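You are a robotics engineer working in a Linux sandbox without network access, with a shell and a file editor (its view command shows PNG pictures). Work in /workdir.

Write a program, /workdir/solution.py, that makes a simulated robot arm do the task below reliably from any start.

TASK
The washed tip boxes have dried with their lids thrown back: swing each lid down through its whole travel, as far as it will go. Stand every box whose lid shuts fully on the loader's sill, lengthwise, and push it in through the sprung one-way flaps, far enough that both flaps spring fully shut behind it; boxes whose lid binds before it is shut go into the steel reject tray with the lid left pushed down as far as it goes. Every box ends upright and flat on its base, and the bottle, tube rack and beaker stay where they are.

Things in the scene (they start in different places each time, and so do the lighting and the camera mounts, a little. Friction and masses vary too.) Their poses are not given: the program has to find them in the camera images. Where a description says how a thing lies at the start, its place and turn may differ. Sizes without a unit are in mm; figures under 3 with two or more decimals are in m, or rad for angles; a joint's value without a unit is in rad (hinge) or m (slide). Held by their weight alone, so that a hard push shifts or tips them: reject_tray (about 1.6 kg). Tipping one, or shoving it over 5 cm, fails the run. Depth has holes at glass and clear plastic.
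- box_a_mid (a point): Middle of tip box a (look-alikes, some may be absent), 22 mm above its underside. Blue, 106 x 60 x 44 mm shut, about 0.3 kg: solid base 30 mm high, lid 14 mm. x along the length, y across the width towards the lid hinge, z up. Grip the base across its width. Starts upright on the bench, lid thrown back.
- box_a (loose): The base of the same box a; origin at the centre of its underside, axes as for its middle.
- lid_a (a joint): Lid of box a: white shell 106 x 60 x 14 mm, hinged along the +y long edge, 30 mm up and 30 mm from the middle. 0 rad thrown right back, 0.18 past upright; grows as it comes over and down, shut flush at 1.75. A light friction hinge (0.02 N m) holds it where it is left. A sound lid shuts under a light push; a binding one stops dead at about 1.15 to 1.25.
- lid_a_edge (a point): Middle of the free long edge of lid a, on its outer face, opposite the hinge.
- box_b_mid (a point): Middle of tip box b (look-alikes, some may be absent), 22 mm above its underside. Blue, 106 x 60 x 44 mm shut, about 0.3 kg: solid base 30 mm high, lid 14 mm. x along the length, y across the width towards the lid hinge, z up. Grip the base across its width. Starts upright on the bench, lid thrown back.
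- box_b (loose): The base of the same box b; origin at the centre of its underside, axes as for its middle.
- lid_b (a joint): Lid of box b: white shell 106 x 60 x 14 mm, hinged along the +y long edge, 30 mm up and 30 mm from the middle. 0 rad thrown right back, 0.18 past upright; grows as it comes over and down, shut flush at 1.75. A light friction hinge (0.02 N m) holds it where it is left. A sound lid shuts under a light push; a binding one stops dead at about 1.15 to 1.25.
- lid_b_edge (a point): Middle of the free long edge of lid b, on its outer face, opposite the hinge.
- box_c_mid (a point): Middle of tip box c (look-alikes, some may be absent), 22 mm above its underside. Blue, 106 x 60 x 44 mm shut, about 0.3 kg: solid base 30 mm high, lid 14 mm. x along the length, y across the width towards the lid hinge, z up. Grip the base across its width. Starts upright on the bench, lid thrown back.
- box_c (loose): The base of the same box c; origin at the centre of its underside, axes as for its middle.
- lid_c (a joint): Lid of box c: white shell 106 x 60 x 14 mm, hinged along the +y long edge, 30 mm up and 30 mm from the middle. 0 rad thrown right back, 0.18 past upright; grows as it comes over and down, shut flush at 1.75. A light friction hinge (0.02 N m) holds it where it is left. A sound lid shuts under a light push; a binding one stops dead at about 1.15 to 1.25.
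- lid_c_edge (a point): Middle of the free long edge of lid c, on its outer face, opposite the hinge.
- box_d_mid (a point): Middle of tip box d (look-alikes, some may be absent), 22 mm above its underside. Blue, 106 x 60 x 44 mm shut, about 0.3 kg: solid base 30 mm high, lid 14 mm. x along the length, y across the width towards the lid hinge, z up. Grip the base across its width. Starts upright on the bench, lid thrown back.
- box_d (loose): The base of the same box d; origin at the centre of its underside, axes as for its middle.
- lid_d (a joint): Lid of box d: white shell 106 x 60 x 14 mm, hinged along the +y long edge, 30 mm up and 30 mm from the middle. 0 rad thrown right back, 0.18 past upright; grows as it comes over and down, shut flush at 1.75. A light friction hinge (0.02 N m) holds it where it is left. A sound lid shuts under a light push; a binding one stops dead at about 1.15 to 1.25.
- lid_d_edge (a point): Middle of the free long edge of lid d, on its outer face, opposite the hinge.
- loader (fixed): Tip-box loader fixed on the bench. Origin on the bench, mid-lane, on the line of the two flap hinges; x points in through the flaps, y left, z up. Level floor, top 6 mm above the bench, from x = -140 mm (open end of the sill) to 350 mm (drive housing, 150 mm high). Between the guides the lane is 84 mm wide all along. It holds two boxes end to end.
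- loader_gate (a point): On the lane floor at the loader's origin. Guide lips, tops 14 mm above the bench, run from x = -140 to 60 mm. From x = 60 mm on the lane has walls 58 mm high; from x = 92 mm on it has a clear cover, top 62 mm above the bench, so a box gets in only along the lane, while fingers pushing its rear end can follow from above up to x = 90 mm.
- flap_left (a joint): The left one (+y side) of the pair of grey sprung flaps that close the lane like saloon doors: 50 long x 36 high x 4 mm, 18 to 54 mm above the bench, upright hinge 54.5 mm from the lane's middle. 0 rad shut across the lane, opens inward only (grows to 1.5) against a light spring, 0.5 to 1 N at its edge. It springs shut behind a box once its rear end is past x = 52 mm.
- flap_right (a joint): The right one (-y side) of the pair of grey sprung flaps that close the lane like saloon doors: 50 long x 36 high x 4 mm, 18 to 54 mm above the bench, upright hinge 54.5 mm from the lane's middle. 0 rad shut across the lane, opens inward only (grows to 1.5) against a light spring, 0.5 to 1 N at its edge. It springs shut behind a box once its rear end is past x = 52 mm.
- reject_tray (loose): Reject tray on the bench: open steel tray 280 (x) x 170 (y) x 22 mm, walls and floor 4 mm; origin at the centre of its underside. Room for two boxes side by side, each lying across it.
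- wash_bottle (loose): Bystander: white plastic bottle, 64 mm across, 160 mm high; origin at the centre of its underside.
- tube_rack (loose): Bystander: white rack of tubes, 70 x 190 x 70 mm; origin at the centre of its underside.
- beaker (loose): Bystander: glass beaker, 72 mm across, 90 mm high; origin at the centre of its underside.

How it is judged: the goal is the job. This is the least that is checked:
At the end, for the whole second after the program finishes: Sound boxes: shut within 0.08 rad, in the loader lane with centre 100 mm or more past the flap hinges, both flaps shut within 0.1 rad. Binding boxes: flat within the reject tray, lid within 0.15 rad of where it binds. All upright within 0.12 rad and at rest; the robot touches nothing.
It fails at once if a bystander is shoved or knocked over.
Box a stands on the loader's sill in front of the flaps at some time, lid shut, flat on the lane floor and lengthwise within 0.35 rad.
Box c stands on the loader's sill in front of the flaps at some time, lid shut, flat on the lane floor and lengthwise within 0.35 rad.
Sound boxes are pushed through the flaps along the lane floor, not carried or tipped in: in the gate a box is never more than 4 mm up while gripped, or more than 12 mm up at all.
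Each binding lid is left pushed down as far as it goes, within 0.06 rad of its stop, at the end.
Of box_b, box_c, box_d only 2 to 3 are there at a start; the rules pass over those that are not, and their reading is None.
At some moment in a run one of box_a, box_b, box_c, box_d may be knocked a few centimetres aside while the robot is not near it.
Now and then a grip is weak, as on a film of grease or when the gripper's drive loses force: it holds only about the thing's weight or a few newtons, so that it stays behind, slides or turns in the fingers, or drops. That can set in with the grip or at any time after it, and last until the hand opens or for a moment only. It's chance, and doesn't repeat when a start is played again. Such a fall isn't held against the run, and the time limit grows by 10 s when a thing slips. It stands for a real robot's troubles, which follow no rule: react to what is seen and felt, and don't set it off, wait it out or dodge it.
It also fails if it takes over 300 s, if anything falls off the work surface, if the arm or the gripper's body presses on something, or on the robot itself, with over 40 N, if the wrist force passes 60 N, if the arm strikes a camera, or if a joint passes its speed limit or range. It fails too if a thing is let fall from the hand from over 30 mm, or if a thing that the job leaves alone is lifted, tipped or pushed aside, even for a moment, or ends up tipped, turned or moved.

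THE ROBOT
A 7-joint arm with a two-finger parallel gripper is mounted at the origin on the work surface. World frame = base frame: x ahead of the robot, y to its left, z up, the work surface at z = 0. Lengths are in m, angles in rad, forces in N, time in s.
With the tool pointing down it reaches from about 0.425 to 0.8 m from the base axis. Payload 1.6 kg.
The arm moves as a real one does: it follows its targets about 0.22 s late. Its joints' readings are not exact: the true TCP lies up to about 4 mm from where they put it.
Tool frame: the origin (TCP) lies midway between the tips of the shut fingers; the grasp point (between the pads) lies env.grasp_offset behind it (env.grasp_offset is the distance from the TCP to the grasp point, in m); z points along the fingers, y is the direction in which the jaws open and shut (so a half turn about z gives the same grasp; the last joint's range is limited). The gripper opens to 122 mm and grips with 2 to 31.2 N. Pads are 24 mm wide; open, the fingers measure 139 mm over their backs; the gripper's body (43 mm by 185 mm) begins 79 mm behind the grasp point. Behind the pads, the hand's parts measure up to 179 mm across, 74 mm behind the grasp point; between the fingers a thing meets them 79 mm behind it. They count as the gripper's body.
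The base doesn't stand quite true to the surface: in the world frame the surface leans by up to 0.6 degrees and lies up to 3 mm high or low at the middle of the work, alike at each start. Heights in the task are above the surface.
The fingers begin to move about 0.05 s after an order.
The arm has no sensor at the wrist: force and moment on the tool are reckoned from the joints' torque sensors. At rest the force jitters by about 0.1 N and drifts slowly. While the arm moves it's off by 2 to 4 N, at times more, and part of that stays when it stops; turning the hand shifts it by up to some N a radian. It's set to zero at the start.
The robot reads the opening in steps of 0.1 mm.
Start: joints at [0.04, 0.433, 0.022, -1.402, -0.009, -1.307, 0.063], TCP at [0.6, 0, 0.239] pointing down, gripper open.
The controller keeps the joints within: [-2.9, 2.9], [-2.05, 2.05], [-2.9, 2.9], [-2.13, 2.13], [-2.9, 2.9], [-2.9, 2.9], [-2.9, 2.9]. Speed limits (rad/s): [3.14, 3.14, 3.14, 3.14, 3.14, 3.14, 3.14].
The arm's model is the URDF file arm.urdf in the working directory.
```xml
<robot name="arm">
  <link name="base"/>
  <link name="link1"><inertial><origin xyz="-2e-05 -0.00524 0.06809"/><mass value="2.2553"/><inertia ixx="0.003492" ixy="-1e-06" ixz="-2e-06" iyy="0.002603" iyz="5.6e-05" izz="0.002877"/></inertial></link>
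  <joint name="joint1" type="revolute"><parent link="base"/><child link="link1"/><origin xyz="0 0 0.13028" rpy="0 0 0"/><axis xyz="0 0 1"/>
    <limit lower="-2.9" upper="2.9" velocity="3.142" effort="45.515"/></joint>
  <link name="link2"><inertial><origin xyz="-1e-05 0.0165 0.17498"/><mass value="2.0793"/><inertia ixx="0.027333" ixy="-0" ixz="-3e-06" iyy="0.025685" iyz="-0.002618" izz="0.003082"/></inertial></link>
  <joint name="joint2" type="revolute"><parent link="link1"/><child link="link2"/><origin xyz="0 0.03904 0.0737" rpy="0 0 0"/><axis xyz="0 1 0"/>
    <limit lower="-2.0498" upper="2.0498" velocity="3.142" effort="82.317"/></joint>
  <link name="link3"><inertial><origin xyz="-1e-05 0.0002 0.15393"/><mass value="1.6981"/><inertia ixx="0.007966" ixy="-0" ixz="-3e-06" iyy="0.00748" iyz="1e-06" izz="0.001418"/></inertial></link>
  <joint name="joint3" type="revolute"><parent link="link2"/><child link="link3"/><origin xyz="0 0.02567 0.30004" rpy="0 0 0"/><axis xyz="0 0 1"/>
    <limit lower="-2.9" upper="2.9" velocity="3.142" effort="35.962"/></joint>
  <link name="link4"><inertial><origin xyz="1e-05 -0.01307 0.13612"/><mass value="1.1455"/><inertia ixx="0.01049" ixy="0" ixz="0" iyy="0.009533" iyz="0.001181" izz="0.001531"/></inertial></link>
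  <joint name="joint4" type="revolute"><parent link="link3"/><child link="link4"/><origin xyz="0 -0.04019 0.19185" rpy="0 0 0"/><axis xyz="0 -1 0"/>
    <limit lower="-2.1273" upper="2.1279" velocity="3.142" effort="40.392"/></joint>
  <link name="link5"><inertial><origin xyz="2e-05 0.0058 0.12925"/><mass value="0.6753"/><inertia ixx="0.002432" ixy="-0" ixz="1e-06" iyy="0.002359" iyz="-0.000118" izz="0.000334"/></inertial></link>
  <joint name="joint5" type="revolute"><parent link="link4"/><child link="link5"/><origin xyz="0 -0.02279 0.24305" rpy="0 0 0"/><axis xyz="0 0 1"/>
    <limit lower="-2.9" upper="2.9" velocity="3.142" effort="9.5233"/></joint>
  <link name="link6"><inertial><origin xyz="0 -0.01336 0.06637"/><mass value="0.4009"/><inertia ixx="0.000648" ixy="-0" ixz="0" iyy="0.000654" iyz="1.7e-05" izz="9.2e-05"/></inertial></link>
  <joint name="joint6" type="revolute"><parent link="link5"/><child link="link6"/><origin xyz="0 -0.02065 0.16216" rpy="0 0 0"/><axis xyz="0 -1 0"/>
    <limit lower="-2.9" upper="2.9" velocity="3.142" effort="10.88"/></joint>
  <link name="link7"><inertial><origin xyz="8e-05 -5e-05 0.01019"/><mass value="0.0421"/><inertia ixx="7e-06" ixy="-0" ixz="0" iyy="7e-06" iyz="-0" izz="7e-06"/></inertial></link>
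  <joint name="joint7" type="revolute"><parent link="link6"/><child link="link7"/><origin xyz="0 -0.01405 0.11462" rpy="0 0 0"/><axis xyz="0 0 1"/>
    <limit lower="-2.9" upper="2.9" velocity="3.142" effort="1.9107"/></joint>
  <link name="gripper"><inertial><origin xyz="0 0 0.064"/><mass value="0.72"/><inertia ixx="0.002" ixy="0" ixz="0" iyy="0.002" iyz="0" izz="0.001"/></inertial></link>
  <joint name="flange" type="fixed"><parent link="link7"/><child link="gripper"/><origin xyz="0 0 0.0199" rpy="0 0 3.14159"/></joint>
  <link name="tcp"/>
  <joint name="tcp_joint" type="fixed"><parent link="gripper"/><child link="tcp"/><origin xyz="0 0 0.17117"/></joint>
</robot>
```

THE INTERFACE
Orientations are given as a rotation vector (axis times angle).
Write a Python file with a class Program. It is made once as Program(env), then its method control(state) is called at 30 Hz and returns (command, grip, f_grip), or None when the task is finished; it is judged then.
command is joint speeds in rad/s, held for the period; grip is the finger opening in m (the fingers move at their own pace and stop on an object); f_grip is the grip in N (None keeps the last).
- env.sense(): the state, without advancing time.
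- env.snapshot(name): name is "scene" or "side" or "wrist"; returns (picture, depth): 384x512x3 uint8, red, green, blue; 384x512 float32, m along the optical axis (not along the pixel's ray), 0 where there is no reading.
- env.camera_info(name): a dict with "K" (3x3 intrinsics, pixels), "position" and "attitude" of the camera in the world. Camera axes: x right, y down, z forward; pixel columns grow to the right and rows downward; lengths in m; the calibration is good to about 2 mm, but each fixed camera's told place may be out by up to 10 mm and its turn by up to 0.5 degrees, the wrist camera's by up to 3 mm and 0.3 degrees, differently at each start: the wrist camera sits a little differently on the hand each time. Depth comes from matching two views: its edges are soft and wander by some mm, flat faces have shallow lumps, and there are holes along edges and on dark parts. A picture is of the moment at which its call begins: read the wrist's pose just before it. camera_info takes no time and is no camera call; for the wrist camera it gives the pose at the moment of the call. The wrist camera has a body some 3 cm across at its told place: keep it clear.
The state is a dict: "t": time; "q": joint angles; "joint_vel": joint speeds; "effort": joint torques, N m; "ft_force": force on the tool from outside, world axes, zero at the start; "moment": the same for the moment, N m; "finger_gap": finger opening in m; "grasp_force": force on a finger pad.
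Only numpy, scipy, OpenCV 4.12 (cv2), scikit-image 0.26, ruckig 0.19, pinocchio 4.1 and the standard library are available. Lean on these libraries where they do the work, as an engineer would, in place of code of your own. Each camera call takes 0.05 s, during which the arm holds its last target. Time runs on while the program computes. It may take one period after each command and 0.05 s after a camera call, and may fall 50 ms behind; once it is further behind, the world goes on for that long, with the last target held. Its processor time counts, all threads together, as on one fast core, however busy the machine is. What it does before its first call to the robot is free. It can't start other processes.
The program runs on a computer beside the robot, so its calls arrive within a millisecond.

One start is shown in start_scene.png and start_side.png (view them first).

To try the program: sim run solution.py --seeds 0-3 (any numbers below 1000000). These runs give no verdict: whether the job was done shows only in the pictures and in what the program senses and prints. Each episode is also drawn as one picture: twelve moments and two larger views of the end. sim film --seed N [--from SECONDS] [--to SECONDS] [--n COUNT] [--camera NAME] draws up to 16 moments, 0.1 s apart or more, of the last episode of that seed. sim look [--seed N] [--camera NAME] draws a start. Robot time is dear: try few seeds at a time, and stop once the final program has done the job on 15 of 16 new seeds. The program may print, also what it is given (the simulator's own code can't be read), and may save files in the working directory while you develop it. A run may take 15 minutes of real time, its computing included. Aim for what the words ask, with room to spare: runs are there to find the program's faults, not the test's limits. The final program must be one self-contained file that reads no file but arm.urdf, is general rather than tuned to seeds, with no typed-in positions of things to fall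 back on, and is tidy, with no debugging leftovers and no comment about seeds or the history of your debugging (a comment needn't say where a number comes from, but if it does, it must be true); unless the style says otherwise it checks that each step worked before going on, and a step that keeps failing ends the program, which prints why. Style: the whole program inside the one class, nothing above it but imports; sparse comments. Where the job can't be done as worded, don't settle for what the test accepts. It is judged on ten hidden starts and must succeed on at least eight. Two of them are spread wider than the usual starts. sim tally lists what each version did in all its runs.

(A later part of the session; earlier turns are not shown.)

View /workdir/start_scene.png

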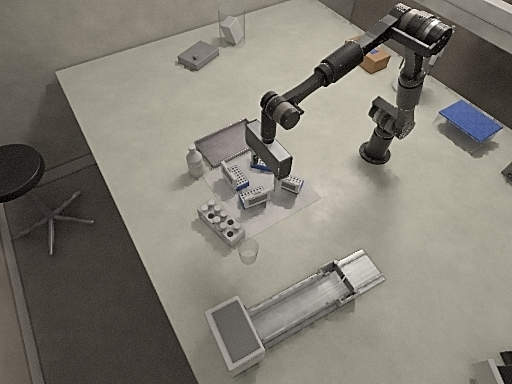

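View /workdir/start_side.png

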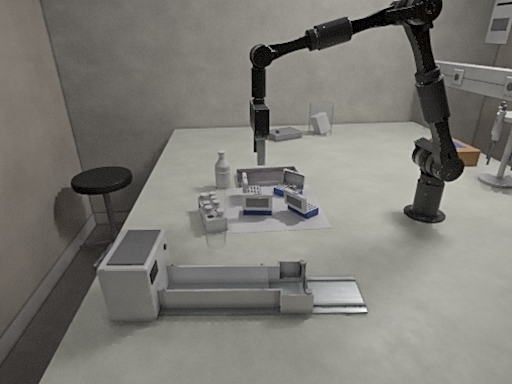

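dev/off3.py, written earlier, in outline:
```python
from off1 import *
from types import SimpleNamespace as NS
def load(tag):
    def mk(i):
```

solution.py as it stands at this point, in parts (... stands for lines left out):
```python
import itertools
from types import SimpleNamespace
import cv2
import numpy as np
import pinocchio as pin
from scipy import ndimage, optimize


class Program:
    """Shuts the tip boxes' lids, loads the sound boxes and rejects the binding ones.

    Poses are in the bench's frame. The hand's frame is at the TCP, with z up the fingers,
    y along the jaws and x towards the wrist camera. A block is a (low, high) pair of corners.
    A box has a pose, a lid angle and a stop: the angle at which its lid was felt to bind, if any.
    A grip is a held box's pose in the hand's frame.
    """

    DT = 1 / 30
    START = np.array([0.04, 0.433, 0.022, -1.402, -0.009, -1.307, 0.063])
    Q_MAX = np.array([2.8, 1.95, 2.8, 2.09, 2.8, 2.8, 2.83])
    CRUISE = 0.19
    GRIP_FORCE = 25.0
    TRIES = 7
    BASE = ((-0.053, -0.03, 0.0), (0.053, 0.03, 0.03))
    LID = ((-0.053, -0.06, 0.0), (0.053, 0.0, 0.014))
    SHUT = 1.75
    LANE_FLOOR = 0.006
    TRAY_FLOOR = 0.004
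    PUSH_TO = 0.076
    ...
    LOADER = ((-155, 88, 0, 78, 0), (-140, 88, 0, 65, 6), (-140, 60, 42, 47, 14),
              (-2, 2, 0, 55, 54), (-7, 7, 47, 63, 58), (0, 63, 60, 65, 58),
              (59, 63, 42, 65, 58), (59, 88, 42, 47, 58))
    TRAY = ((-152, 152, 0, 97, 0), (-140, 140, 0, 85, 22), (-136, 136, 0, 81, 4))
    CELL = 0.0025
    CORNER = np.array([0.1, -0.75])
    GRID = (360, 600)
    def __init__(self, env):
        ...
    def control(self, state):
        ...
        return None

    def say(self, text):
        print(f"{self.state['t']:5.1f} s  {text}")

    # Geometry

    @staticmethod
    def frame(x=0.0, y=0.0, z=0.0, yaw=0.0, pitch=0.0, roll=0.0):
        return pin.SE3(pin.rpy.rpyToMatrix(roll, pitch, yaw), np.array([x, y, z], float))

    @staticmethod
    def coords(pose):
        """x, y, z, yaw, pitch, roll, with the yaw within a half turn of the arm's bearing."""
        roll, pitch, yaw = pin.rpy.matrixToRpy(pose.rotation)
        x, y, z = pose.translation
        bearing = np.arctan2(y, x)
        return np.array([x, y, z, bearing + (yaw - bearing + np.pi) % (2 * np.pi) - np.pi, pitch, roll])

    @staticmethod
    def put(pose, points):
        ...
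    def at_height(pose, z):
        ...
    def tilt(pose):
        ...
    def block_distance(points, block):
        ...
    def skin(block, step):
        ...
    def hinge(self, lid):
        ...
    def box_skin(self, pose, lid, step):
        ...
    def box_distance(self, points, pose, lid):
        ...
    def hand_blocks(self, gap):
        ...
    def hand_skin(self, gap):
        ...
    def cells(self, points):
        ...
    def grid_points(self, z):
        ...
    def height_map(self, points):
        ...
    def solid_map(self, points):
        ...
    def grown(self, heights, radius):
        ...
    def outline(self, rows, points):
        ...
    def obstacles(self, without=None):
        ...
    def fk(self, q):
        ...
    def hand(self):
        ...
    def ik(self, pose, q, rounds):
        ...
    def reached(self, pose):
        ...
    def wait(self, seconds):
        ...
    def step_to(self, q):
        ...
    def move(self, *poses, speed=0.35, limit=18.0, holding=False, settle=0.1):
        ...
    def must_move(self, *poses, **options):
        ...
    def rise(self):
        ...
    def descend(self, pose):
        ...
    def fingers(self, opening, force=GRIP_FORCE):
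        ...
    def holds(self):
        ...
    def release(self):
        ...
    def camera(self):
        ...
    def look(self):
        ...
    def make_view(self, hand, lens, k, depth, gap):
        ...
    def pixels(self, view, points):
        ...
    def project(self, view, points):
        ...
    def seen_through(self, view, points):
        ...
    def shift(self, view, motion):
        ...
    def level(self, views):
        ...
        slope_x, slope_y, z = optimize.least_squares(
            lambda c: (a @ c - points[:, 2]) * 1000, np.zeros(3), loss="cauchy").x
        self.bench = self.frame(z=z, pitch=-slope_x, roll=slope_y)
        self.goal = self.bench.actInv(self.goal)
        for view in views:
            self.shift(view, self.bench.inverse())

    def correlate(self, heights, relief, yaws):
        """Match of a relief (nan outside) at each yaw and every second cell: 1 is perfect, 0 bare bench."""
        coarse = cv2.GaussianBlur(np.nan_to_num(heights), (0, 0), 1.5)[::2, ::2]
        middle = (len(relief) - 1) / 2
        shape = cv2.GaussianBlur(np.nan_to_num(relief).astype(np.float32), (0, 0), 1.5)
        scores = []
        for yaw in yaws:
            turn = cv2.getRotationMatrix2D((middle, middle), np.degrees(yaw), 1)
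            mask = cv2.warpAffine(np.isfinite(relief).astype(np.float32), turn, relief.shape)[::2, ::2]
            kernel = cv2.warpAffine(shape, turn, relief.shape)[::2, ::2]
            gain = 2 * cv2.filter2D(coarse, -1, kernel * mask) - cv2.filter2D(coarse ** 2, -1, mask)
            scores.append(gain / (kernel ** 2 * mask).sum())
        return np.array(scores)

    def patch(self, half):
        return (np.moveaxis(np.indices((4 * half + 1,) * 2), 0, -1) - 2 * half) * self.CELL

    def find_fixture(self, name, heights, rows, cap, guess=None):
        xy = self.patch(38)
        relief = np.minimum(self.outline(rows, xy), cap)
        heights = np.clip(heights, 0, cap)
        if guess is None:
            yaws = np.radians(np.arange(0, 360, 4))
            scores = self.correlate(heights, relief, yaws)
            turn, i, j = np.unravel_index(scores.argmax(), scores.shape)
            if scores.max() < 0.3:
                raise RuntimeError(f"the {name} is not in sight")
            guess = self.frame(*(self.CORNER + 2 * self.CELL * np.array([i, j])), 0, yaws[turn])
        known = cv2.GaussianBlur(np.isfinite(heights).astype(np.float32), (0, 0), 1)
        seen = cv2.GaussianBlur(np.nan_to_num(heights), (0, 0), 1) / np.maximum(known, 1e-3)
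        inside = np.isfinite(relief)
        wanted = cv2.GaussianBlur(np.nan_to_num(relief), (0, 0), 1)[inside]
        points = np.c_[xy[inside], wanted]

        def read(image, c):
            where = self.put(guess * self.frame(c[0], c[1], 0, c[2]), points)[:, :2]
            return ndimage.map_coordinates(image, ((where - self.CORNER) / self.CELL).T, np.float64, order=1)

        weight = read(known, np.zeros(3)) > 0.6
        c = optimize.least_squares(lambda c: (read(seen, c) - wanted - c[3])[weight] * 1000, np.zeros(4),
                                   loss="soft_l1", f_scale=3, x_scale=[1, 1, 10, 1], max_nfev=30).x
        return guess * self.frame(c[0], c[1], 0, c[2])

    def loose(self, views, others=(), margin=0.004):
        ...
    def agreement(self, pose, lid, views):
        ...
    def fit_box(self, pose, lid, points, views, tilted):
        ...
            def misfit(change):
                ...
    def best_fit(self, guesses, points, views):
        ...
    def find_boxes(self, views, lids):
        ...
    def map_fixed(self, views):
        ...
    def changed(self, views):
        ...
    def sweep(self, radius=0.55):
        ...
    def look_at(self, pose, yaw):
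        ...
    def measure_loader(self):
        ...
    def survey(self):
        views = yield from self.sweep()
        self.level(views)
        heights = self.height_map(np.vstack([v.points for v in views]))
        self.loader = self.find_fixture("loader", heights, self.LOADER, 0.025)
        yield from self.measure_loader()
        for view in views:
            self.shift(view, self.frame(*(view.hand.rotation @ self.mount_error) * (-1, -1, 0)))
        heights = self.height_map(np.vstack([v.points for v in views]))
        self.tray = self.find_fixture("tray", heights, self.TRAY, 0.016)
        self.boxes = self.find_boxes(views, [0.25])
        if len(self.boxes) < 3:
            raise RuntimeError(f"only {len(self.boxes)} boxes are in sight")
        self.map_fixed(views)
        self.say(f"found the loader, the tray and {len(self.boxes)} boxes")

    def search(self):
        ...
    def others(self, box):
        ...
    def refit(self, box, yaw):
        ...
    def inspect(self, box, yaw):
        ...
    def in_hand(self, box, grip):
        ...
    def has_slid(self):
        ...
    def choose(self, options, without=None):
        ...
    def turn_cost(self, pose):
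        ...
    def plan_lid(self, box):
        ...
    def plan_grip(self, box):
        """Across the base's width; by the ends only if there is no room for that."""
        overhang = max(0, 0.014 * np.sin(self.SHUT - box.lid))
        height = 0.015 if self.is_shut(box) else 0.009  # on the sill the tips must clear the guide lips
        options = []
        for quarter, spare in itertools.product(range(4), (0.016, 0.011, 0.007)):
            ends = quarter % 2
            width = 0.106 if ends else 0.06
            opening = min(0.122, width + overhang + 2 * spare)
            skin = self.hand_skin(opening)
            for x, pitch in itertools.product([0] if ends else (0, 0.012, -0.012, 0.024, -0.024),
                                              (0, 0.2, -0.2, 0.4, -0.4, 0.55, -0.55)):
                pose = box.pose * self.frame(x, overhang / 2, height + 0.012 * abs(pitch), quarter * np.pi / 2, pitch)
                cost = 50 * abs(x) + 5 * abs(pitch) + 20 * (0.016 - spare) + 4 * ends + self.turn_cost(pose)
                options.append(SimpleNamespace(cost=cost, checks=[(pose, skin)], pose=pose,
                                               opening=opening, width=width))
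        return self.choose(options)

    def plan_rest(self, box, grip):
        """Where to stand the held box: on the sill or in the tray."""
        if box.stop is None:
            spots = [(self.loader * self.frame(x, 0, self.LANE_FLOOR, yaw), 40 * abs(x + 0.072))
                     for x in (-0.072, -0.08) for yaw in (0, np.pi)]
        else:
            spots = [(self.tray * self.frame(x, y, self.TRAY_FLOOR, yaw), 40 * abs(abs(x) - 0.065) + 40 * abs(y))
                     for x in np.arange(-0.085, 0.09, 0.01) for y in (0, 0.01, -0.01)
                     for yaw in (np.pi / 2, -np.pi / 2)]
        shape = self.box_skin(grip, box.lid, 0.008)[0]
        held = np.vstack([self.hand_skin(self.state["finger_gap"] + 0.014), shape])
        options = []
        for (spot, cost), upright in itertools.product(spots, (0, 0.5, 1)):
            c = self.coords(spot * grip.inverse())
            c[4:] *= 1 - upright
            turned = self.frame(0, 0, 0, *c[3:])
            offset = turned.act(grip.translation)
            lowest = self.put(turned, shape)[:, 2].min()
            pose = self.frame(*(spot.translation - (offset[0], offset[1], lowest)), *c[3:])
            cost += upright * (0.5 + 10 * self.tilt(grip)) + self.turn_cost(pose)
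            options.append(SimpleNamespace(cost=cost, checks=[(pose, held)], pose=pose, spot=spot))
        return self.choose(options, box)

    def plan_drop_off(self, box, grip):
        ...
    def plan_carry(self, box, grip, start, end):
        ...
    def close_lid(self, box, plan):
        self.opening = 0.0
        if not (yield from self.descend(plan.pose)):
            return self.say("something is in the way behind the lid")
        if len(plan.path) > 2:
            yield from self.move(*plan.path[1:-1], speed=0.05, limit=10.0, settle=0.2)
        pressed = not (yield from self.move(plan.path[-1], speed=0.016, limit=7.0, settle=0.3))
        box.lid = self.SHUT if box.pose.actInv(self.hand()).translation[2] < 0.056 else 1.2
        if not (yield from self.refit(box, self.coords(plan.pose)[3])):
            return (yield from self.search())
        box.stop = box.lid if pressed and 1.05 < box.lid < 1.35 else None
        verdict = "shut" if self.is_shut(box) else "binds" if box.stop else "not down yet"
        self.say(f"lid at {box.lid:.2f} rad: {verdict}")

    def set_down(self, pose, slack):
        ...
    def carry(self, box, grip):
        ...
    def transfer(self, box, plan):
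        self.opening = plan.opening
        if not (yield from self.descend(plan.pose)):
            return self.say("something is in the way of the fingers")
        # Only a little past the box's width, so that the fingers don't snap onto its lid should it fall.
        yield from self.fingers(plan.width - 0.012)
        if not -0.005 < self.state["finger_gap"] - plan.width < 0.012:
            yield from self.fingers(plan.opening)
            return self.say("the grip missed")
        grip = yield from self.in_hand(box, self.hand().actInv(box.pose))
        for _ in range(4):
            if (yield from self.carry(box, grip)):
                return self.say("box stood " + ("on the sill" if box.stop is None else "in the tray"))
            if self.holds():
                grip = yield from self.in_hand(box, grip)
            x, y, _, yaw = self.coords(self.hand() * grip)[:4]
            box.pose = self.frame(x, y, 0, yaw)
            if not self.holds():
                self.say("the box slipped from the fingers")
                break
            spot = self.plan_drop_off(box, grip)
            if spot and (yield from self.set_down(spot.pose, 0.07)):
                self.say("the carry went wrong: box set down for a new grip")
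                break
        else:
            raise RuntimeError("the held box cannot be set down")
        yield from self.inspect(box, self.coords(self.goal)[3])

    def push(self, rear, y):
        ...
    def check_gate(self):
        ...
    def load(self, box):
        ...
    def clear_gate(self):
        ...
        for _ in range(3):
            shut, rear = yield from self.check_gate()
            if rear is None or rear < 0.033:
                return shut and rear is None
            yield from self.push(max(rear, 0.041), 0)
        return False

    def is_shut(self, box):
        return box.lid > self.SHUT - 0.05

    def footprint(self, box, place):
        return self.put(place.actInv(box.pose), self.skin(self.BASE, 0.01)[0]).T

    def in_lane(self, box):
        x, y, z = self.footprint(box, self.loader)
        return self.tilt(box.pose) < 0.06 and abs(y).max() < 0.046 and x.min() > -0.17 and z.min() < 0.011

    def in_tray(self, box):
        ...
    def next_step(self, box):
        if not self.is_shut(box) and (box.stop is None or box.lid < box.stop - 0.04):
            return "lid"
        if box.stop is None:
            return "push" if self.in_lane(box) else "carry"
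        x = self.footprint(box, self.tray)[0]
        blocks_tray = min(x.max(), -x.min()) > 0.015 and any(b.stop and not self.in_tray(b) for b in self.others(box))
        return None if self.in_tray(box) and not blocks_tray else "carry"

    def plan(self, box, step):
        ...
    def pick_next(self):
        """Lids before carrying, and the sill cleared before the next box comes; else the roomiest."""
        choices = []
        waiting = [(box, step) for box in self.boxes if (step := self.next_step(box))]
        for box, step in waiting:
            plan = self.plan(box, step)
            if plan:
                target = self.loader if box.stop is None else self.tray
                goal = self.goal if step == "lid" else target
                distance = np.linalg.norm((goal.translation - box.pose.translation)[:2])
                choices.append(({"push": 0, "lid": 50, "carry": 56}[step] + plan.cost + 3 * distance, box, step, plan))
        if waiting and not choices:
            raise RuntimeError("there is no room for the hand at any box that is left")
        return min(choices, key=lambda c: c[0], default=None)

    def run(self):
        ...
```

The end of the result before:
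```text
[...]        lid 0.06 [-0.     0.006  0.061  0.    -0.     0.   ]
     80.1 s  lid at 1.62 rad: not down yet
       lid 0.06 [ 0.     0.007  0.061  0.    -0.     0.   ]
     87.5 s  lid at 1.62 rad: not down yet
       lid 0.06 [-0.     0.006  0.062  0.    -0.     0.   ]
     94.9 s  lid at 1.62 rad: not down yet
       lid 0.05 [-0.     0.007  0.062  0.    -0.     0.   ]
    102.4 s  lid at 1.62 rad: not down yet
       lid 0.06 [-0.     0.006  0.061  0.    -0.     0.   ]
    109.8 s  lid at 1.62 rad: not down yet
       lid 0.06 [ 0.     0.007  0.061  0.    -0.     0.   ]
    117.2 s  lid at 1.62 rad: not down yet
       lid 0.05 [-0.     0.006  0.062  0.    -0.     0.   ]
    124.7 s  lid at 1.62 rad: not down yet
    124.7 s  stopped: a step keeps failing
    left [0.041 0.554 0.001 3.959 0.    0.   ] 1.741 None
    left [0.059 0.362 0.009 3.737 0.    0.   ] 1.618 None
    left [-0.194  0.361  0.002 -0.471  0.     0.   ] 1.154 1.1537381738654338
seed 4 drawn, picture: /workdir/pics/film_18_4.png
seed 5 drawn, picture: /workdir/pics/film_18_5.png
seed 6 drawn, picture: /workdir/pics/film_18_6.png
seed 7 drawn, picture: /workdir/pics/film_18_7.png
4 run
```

```bash
cd /workdir; cat > dev/off4.py <<'E'
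from off3 import *
rows=[]
for fn in sorted(glob.glob('dev/data/r_*')):
    tag=fn[-10:-4]
    p,mk,views,H,shots=load(tag)
    out=[]
    for rowsx,cap in ((p.LOADER,0.025),(p.TRAY,0.016)):
        xy=p.patch(38); relief=np.minimum(p.outline(rowsx,xy),cap); sc=p.correlate(np.clip(H,0,cap),relief,np.radians(np.arange(0,360,4))).max(0)
        g=p.grid_points(0)[::2,::2,:2]
        for k in range(3):
            i,j=np.unravel_index(sc.argmax(),sc.shape); out.append((round(float(sc[i,j]),2),g[i,j].round(2).tolist())); sc[np.linalg.norm(g-g[i,j],axis=-1)<0.15]=-9
    print(tag,out)
    rows.append(col(H))
cv2.imwrite('dev/v.png',np.vstack([np.hstack((rows+[rows[0]*0]*3)[i:i+3]) for i in range(0,len(rows),3)]))
E
export OMP_NUM_THREADS=1 OPENBLAS_NUM_THREADS=1;  python dev/off4.py
```

View /workdir/dev/v.png

```text
949263 [(0.82, [0.58, 0.21]), (0.73, [0.48, -0.5]), (0.62, [0.33, -0.5]), (0.64, [0.82, 0.39]), (0.59, [0.68, 0.38]), (0.57, [0.64, -0.2])]
955809 [(0.89, [0.57, 0.32]), (0.73, [0.5, -0.33]), (0.6, [0.4, -0.44]), (0.5, [0.48, -0.36]), (0.43, [0.44, 0.67]), (0.42, [0.29, 0.66])]
958466 [(0.9, [0.55, 0.34]), (0.72, [0.54, -0.4]), (0.56, [0.62, -0.27]), (0.54, [0.55, -0.36]), (0.45, [0.77, 0.22]), (0.43, [0.67, 0.53])]
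960612 [(0.89, [0.49, 0.27]), (0.73, [0.48, -0.51]), (0.59, [0.66, -0.46]), (0.56, [0.52, -0.48]), (0.54, [0.57, 0.01]), (0.51, [0.64, 0.51])]
964154 [(0.89, [0.5, 0.24]), (0.73, [0.48, -0.48]), (0.59, [0.63, -0.46]), (0.64, [0.5, -0.46]), (0.57, [0.7, 0.43]), (0.53, [0.64, 0.56])]
971595 [(0.87, [0.52, 0.26]), (0.73, [0.42, -0.52]), (0.59, [0.58, -0.49]), (0.61, [0.44, -0.5]), (0.58, [0.6, -0.16]), (0.56, [0.75, 0.38])]
973956 [(0.89, [0.45, 0.31]), (0.73, [0.5, -0.48]), (0.56, [0.66, -0.46]), (0.66, [0.52, -0.46]), (0.65, [0.72, 0.49]), (0.6, [0.57, 0.62])]
974471 [(0.9, [0.58, 0.35]), (0.73, [0.5, -0.51]), (0.59, [0.36, -0.44]), (0.6, [0.48, -0.48]), (0.42, [0.5, -0.63]), (0.41, [0.8, 0.25])]
```

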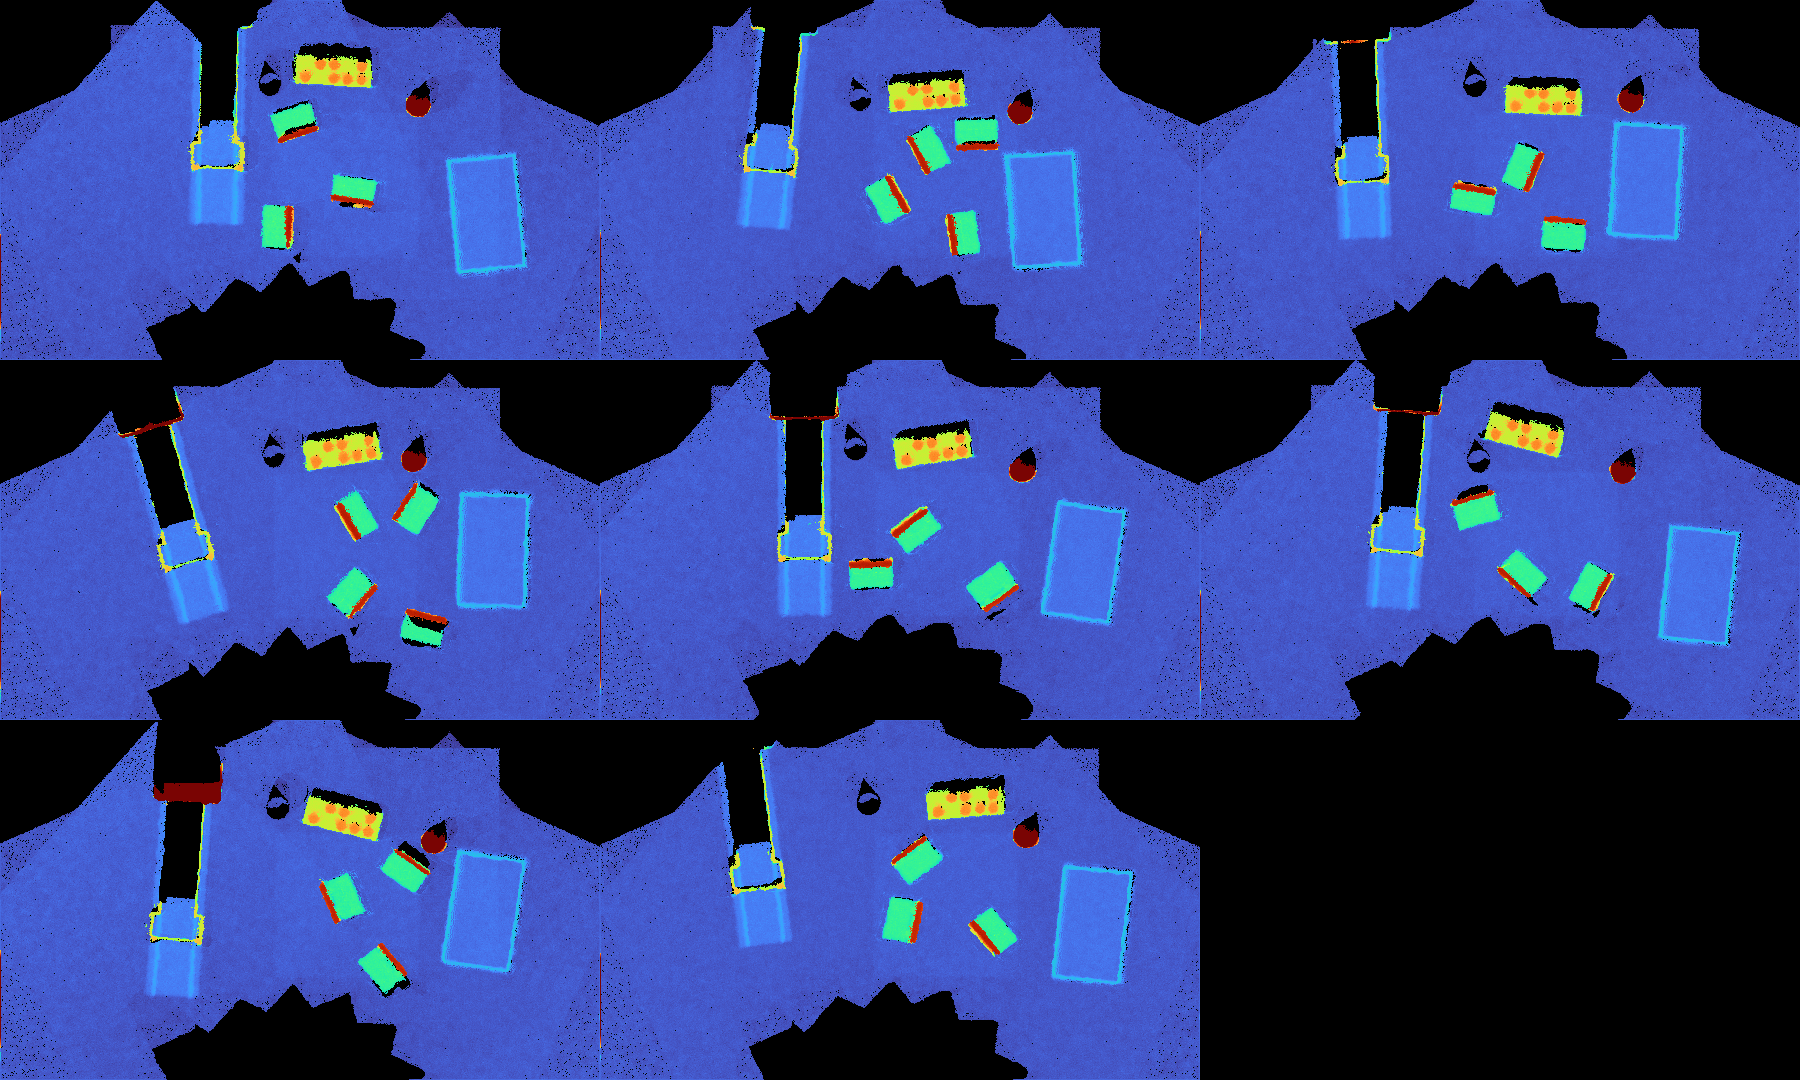

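```bash
cd /workdir; python - <<'E'
s=open('solution.py').read()
def rep(a,b,n=1):
    global s
    assert s.count(a)==n,(a,s.count(a))
    s=s.replace(a,b)
def between(a,b,new):
    global s
    i=s.index(a); j=s.index(b,i); s=s[:i]+new+s[j:]
between("    def correlate","    def patch",'''    def correlate(self, heights, relief, yaws):
        """Normalised correlation of a relief (nan outside) with the map, at each yaw and every second cell."""
        coarse = cv2.GaussianBlur(np.nan_to_num(heights), (0, 0), 1.5)[::2, ::2]
        middle = (len(relief) - 1) / 2
        shape = cv2.GaussianBlur(np.nan_to_num(relief).astype(np.float32), (0, 0), 2)
        scores = []
        for yaw in yaws:
            turn = cv2.getRotationMatrix2D((middle, middle), np.degrees(yaw), 1)
            mask = cv2.warpAffine(np.isfinite(relief).astype(np.float32), turn, relief.shape)[::2, ::2]
            mask /= mask.sum()
            kernel = cv2.warpAffine(shape, turn, relief.shape)[::2, ::2]
            kernel -= (kernel * mask).sum()
            power = (kernel ** 2 * mask).sum()
            variance = cv2.filter2D(coarse ** 2, -1, mask) - cv2.filter2D(coarse, -1, mask) ** 2
            scores.append(cv2.filter2D(coarse, -1, kernel * mask) / np.sqrt(power * np.maximum(variance, power / 2)))
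        return np.array(scores)

''')
rep('''        heights = np.clip(heights, 0, cap)
''','''        heights = np.clip(heights, 0, cap)
''')
rep("scores.max() < 0.3","scores.max() < 0.6")
rep("self.TRAY, 0.016)","self.TRAY, 0.022)")
# lids
rep('''A box has a pose, a lid angle and a stop: the angle at which its lid was felt to bind, if any.''','''A box has a pose, a lid angle and a stop: the angle its lid showed after a firm press, once it has had one.''')
rep("height = 0.015 if self.is_shut(box) else 0.009","height = 0.009 if self.binds(box) else 0.015")
between("        if box.stop is None:\n            spots","        shape = self.box_skin(grip, box.lid, 0.008)",'''        if self.binds(box):
            spots = [(self.tray * self.frame(x, y, self.TRAY_FLOOR, yaw), 40 * abs(abs(x) - 0.065) + 40 * abs(y))
                     for x in np.arange(-0.085, 0.09, 0.01) for y in (0, 0.01, -0.01)
                     for yaw in (np.pi / 2, -np.pi / 2)]
        else:
            spots = [(self.loader * self.frame(x, 0, self.LANE_FLOOR, yaw), 40 * abs(x + 0.072))
                     for x in (-0.072, -0.08) for yaw in (0, np.pi)]
''')
rep('''box.stop = box.lid if pressed and 1.05 < box.lid < 1.35 else None
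        verdict = "shut" if self.is_shut(box) else "binds" if box.stop else "not down yet"''','''box.stop = box.lid if pressed and box.lid > 1.0 else None
        verdict = "not down yet" if self.next_step(box) == "lid" else "binds" if self.binds(box) else "shut"''')
rep('''("on the sill" if box.stop is None else "in the tray")''','''("in the tray" if self.binds(box) else "on the sill")''')
rep('''        grip = yield from self.in_hand(box, self.hand().actInv(box.pose))
''','''        if not self.binds(box):
            box.lid, box.stop = self.SHUT, None
        grip = yield from self.in_hand(box, self.hand().actInv(box.pose))
''')
between("    def is_shut","    def footprint",'''    @staticmethod
    def binds(box):
        return box.stop is not None and box.stop < 1.45

''')
rep('''        return self.tilt(box.pose) < 0.06 and abs(y).max() < 0.046 and x.min() > -0.17 and z.min() < 0.011''',
'''        half_width = 0.046 if x.max() > 0.01 else 0.039  # on the sill it must be clear of the lips, not riding on one
        return self.tilt(box.pose) < 0.06 and abs(y).max() < half_width and x.min() > -0.17 and z.min() < 0.011''')
rep('''        if not self.is_shut(box) and (box.stop is None or box.lid < box.stop - 0.04):
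            return "lid"
        if box.stop is None:
''','''        if box.lid < (box.stop or self.SHUT) - 0.04:
            return "lid"
        if not self.binds(box):
''')
rep('''        blocks_tray = min(x.max(), -x.min()) > 0.015 and any(b.stop and not self.in_tray(b) for b in self.others(box))
        return None if self.in_tray(box) and not blocks_tray else "carry"''','''        more_to_come = any(self.binds(b) and not self.in_tray(b) for b in self.others(box))
        in_the_way = more_to_come and min(x.max(), -x.min()) > 0.015
        return None if self.in_tray(box) and not in_the_way else "carry"''')
rep("self.loader if box.stop is None else self.tray","self.tray if self.binds(box) else self.loader")
open('solution.py','w').write(s)
E
sed -i 's/0\.016/0.022/' dev/off3.py dev/off4.py
cat >> dev/off4.py <<'E'
# box scores, incl. later sweeps
for fn in sorted(glob.glob('dev/data/r_*')):
    tag=fn[-10:-4]; p,mk,views,H,shots=load(tag)
    hi=[i for i,s in enumerate(shots) if s[1][2,3]>0.3]
    print(tag,p.coords(p.tray)[[0,1,3]],len(p.boxes),[round(float(b.cost),2) for b in p.boxes])
    oc=p.correlate; keep=[]
    def c(*a): r=oc(*a); keep.append(r.max(0)); return r
    p.correlate=c
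    for k in range(0,len(hi),5):
        vs=[mk(i) for i in hi[k:k+5]]; keep.clear(); fx=p.fixed
        if k==0: p.fixed=fx*0
        t=time.time(); f=p.find_boxes(vs,[0.25] if k==0 else [0.2,0.7,1.2,1.75]); p.fixed=fx; sc=np.max(keep,0); g=p.grid_points(0)[::2,::2,:2]; o=[]
        for b in f: m=np.linalg.norm(g-b.pose.translation[:2],axis=-1)<0.045; o.append((round(float(sc[m].max()),2),round(float(b.lid),2),round(float(b.cost),2),round(float(p.tilt(b.pose)),2))); sc[m]=0
        print('    ',round(shots[hi[k]][0]),o,'rest',sc.max().round(2),round(time.time()-t,1))
E
export OMP_NUM_THREADS=1 OPENBLAS_NUM_THREADS=1; grep -n is_shut solution.py; python dev/off4.py
```

```text
949263 [(0.95, [0.58, 0.21]), (0.56, [0.6, -0.43]), (0.54, [0.33, -0.5]), (0.82, [0.46, -0.47]), (0.34, [0.45, -0.3]), (0.34, [0.48, -0.63])]
955809 [(0.92, [0.57, 0.32]), (0.53, [0.4, -0.45]), (0.52, [0.56, -0.44]), (0.87, [0.48, -0.36]), (0.37, [0.77, 0.18]), (0.35, [0.48, -0.52])]
958466 [(0.92, [0.55, 0.34]), (0.53, [0.41, -0.38]), (0.52, [0.62, -0.46]), (0.86, [0.55, -0.36]), (0.36, [0.76, 0.22]), (0.36, [0.54, -0.53])]
960612 [(0.94, [0.49, 0.27]), (0.55, [0.38, -0.46]), (0.55, [0.66, -0.46]), (0.83, [0.52, -0.48]), (0.43, [0.69, 0.36]), (0.39, [0.74, 0.21])]
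964154 [(0.92, [0.5, 0.24]), (0.54, [0.36, -0.42]), (0.54, [0.63, -0.46]), (0.89, [0.5, -0.46]), (0.36, [1.0, 0.24]), (0.36, [0.45, -0.62])]
971595 [(0.92, [0.52, 0.26]), (0.54, [0.58, -0.49]), (0.52, [0.3, -0.51]), (0.83, [0.44, -0.5]), (0.39, [0.74, 0.27]), (0.34, [0.96, 0.28])]
973956 [(0.94, [0.45, 0.31]), (0.54, [0.39, -0.42]), (0.53, [0.66, -0.5]), (0.92, [0.52, -0.46]), (0.36, [0.5, -0.62]), (0.34, [0.63, 0.17])]
974471 [(0.93, [0.58, 0.35]), (0.54, [0.62, -0.48]), (0.54, [0.36, -0.44]), (0.83, [0.48, -0.48]), (0.35, [0.78, 0.24]), (0.34, [0.47, -0.64])]
949263 [ 0.4649 -0.4674 -3.0475] 3 [1.25, 0.76, 0.91]
     2 [(0.96, 0.29, 1.25, 0.0), (0.93, 0.4, 0.76, 0.0), (0.92, 0.23, 0.91, 0.0)] rest 0.78 5.1
     43 [(0.97, 1.74, 0.67, 0.0), (0.95, 1.74, 0.69, 0.0), (0.95, 0.22, 0.74, 0.0)] rest 0.78 3.0
955809 [ 0.4737 -0.36   -3.0743] 4 [1.01, 0.96, 0.93, 0.82]
     2 [(0.98, 0.33, 1.01, 0.0), (0.96, 0.31, 0.96, 0.0), (0.96, 0.29, 0.93, 0.0), (0.92, 0.17, 0.82, 0.0)] rest 0.79 4.5
     62 [(0.97, 1.25, 0.58, 0.0), (0.97, 1.74, 0.46, 0.0), (0.96, 1.75, 0.42, 0.0), (0.95, 1.15, 0.51, 0.0)] rest 0.59 3.4
958466 [ 0.5468 -0.3663 -0.0585] 3 [0.87, 0.65, 0.62]
     2 [(0.97, 0.24, 0.87, 0.0), (0.95, 0.38, 0.65, 0.0), (0.9, 0.03, 0.62, 0.0)] rest 0.79 5.2
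     128 [(0.96, 1.17, 0.61, 0.0), (0.95, 1.25, 0.52, 0.25)] rest 0.6 3.5
960612 [ 0.5228 -0.4841 -0.0308] 5 [0.73, 0.82, 0.83, 0.53, 1.34]
     2 [(0.97, 0.36, 0.73, 0.0), (0.95, 0.12, 0.82, 0.0), (0.93, 0.13, 0.83, 0.0), (0.88, 0.23, 0.53, 0.0), (0.77, -1.13, 1.34, 1.33)] rest 0.84 4.1
     53 [(0.98, 1.75, 0.49, 0.0), (0.98, 1.74, 0.49, 0.0), (0.98, 1.27, 0.66, 0.0), (0.89, 0.23, 0.47, 0.0)] rest 0.84 3.3
     150 [(0.98, 1.74, 0.47, 0.0), (0.97, 1.17, 0.48, 0.0), (0.96, 1.26, 0.61, 0.32)] rest 0.6 3.7
964154 [ 0.4927 -0.4602 -0.1476] 4 [0.69, 0.69, 0.93, 1.2]
     2 [(0.96, 0.41, 0.69, 0.0), (0.95, 0.39, 0.69, 0.0), (0.86, -0.06, 0.93, 0.0), (0.68, 0.17, 1.2, 0.0)] rest 0.79 4.7
971595 [ 0.4353 -0.4989 -3.2457] 4 [0.74, 0.7, 0.86, 0.98]
     2 [(0.95, 0.22, 0.74, 0.0), (0.95, 0.33, 0.7, 0.0), (0.91, 0.15, 0.86, 0.0), (0.74, -0.59, 0.98, 0.78)] rest 0.79 4.2
     60 [(0.97, 1.74, 0.48, 0.0), (0.96, 1.17, 0.54, 0.3), (0.94, 1.74, 0.52, 0.0)] rest 0.62 3.5
973956 [ 0.5204 -0.4607 -3.2879] 4 [0.68, 1.06, 1.05, 0.98]
     2 [(0.94, 0.15, 0.68, 0.0), (0.92, 0.27, 1.06, 0.0), (0.91, 0.02, 1.05, 0.0), (0.64, -0.9, 0.98, 1.05)] rest 0.78 5.1
     96 [(0.99, 1.74, 0.66, 0.0), (0.98, 1.17, 0.49, 0.0)] rest 0.61 2.7
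974471 [ 0.4867 -0.4822 -0.1076] 3 [0.61, 0.81, 0.96]
     2 [(0.98, 0.34, 0.61, 0.0), (0.94, 0.12, 0.81, 0.0), (0.91, 0.02, 0.96, 0.0)] rest 0.79 5.5
     51 [(0.99, 1.26, 0.57, 0.0), (0.97, 1.75, 0.46, 0.0), (0.97, 1.16, 0.57, 0.0)] rest 0.62 3.3
```

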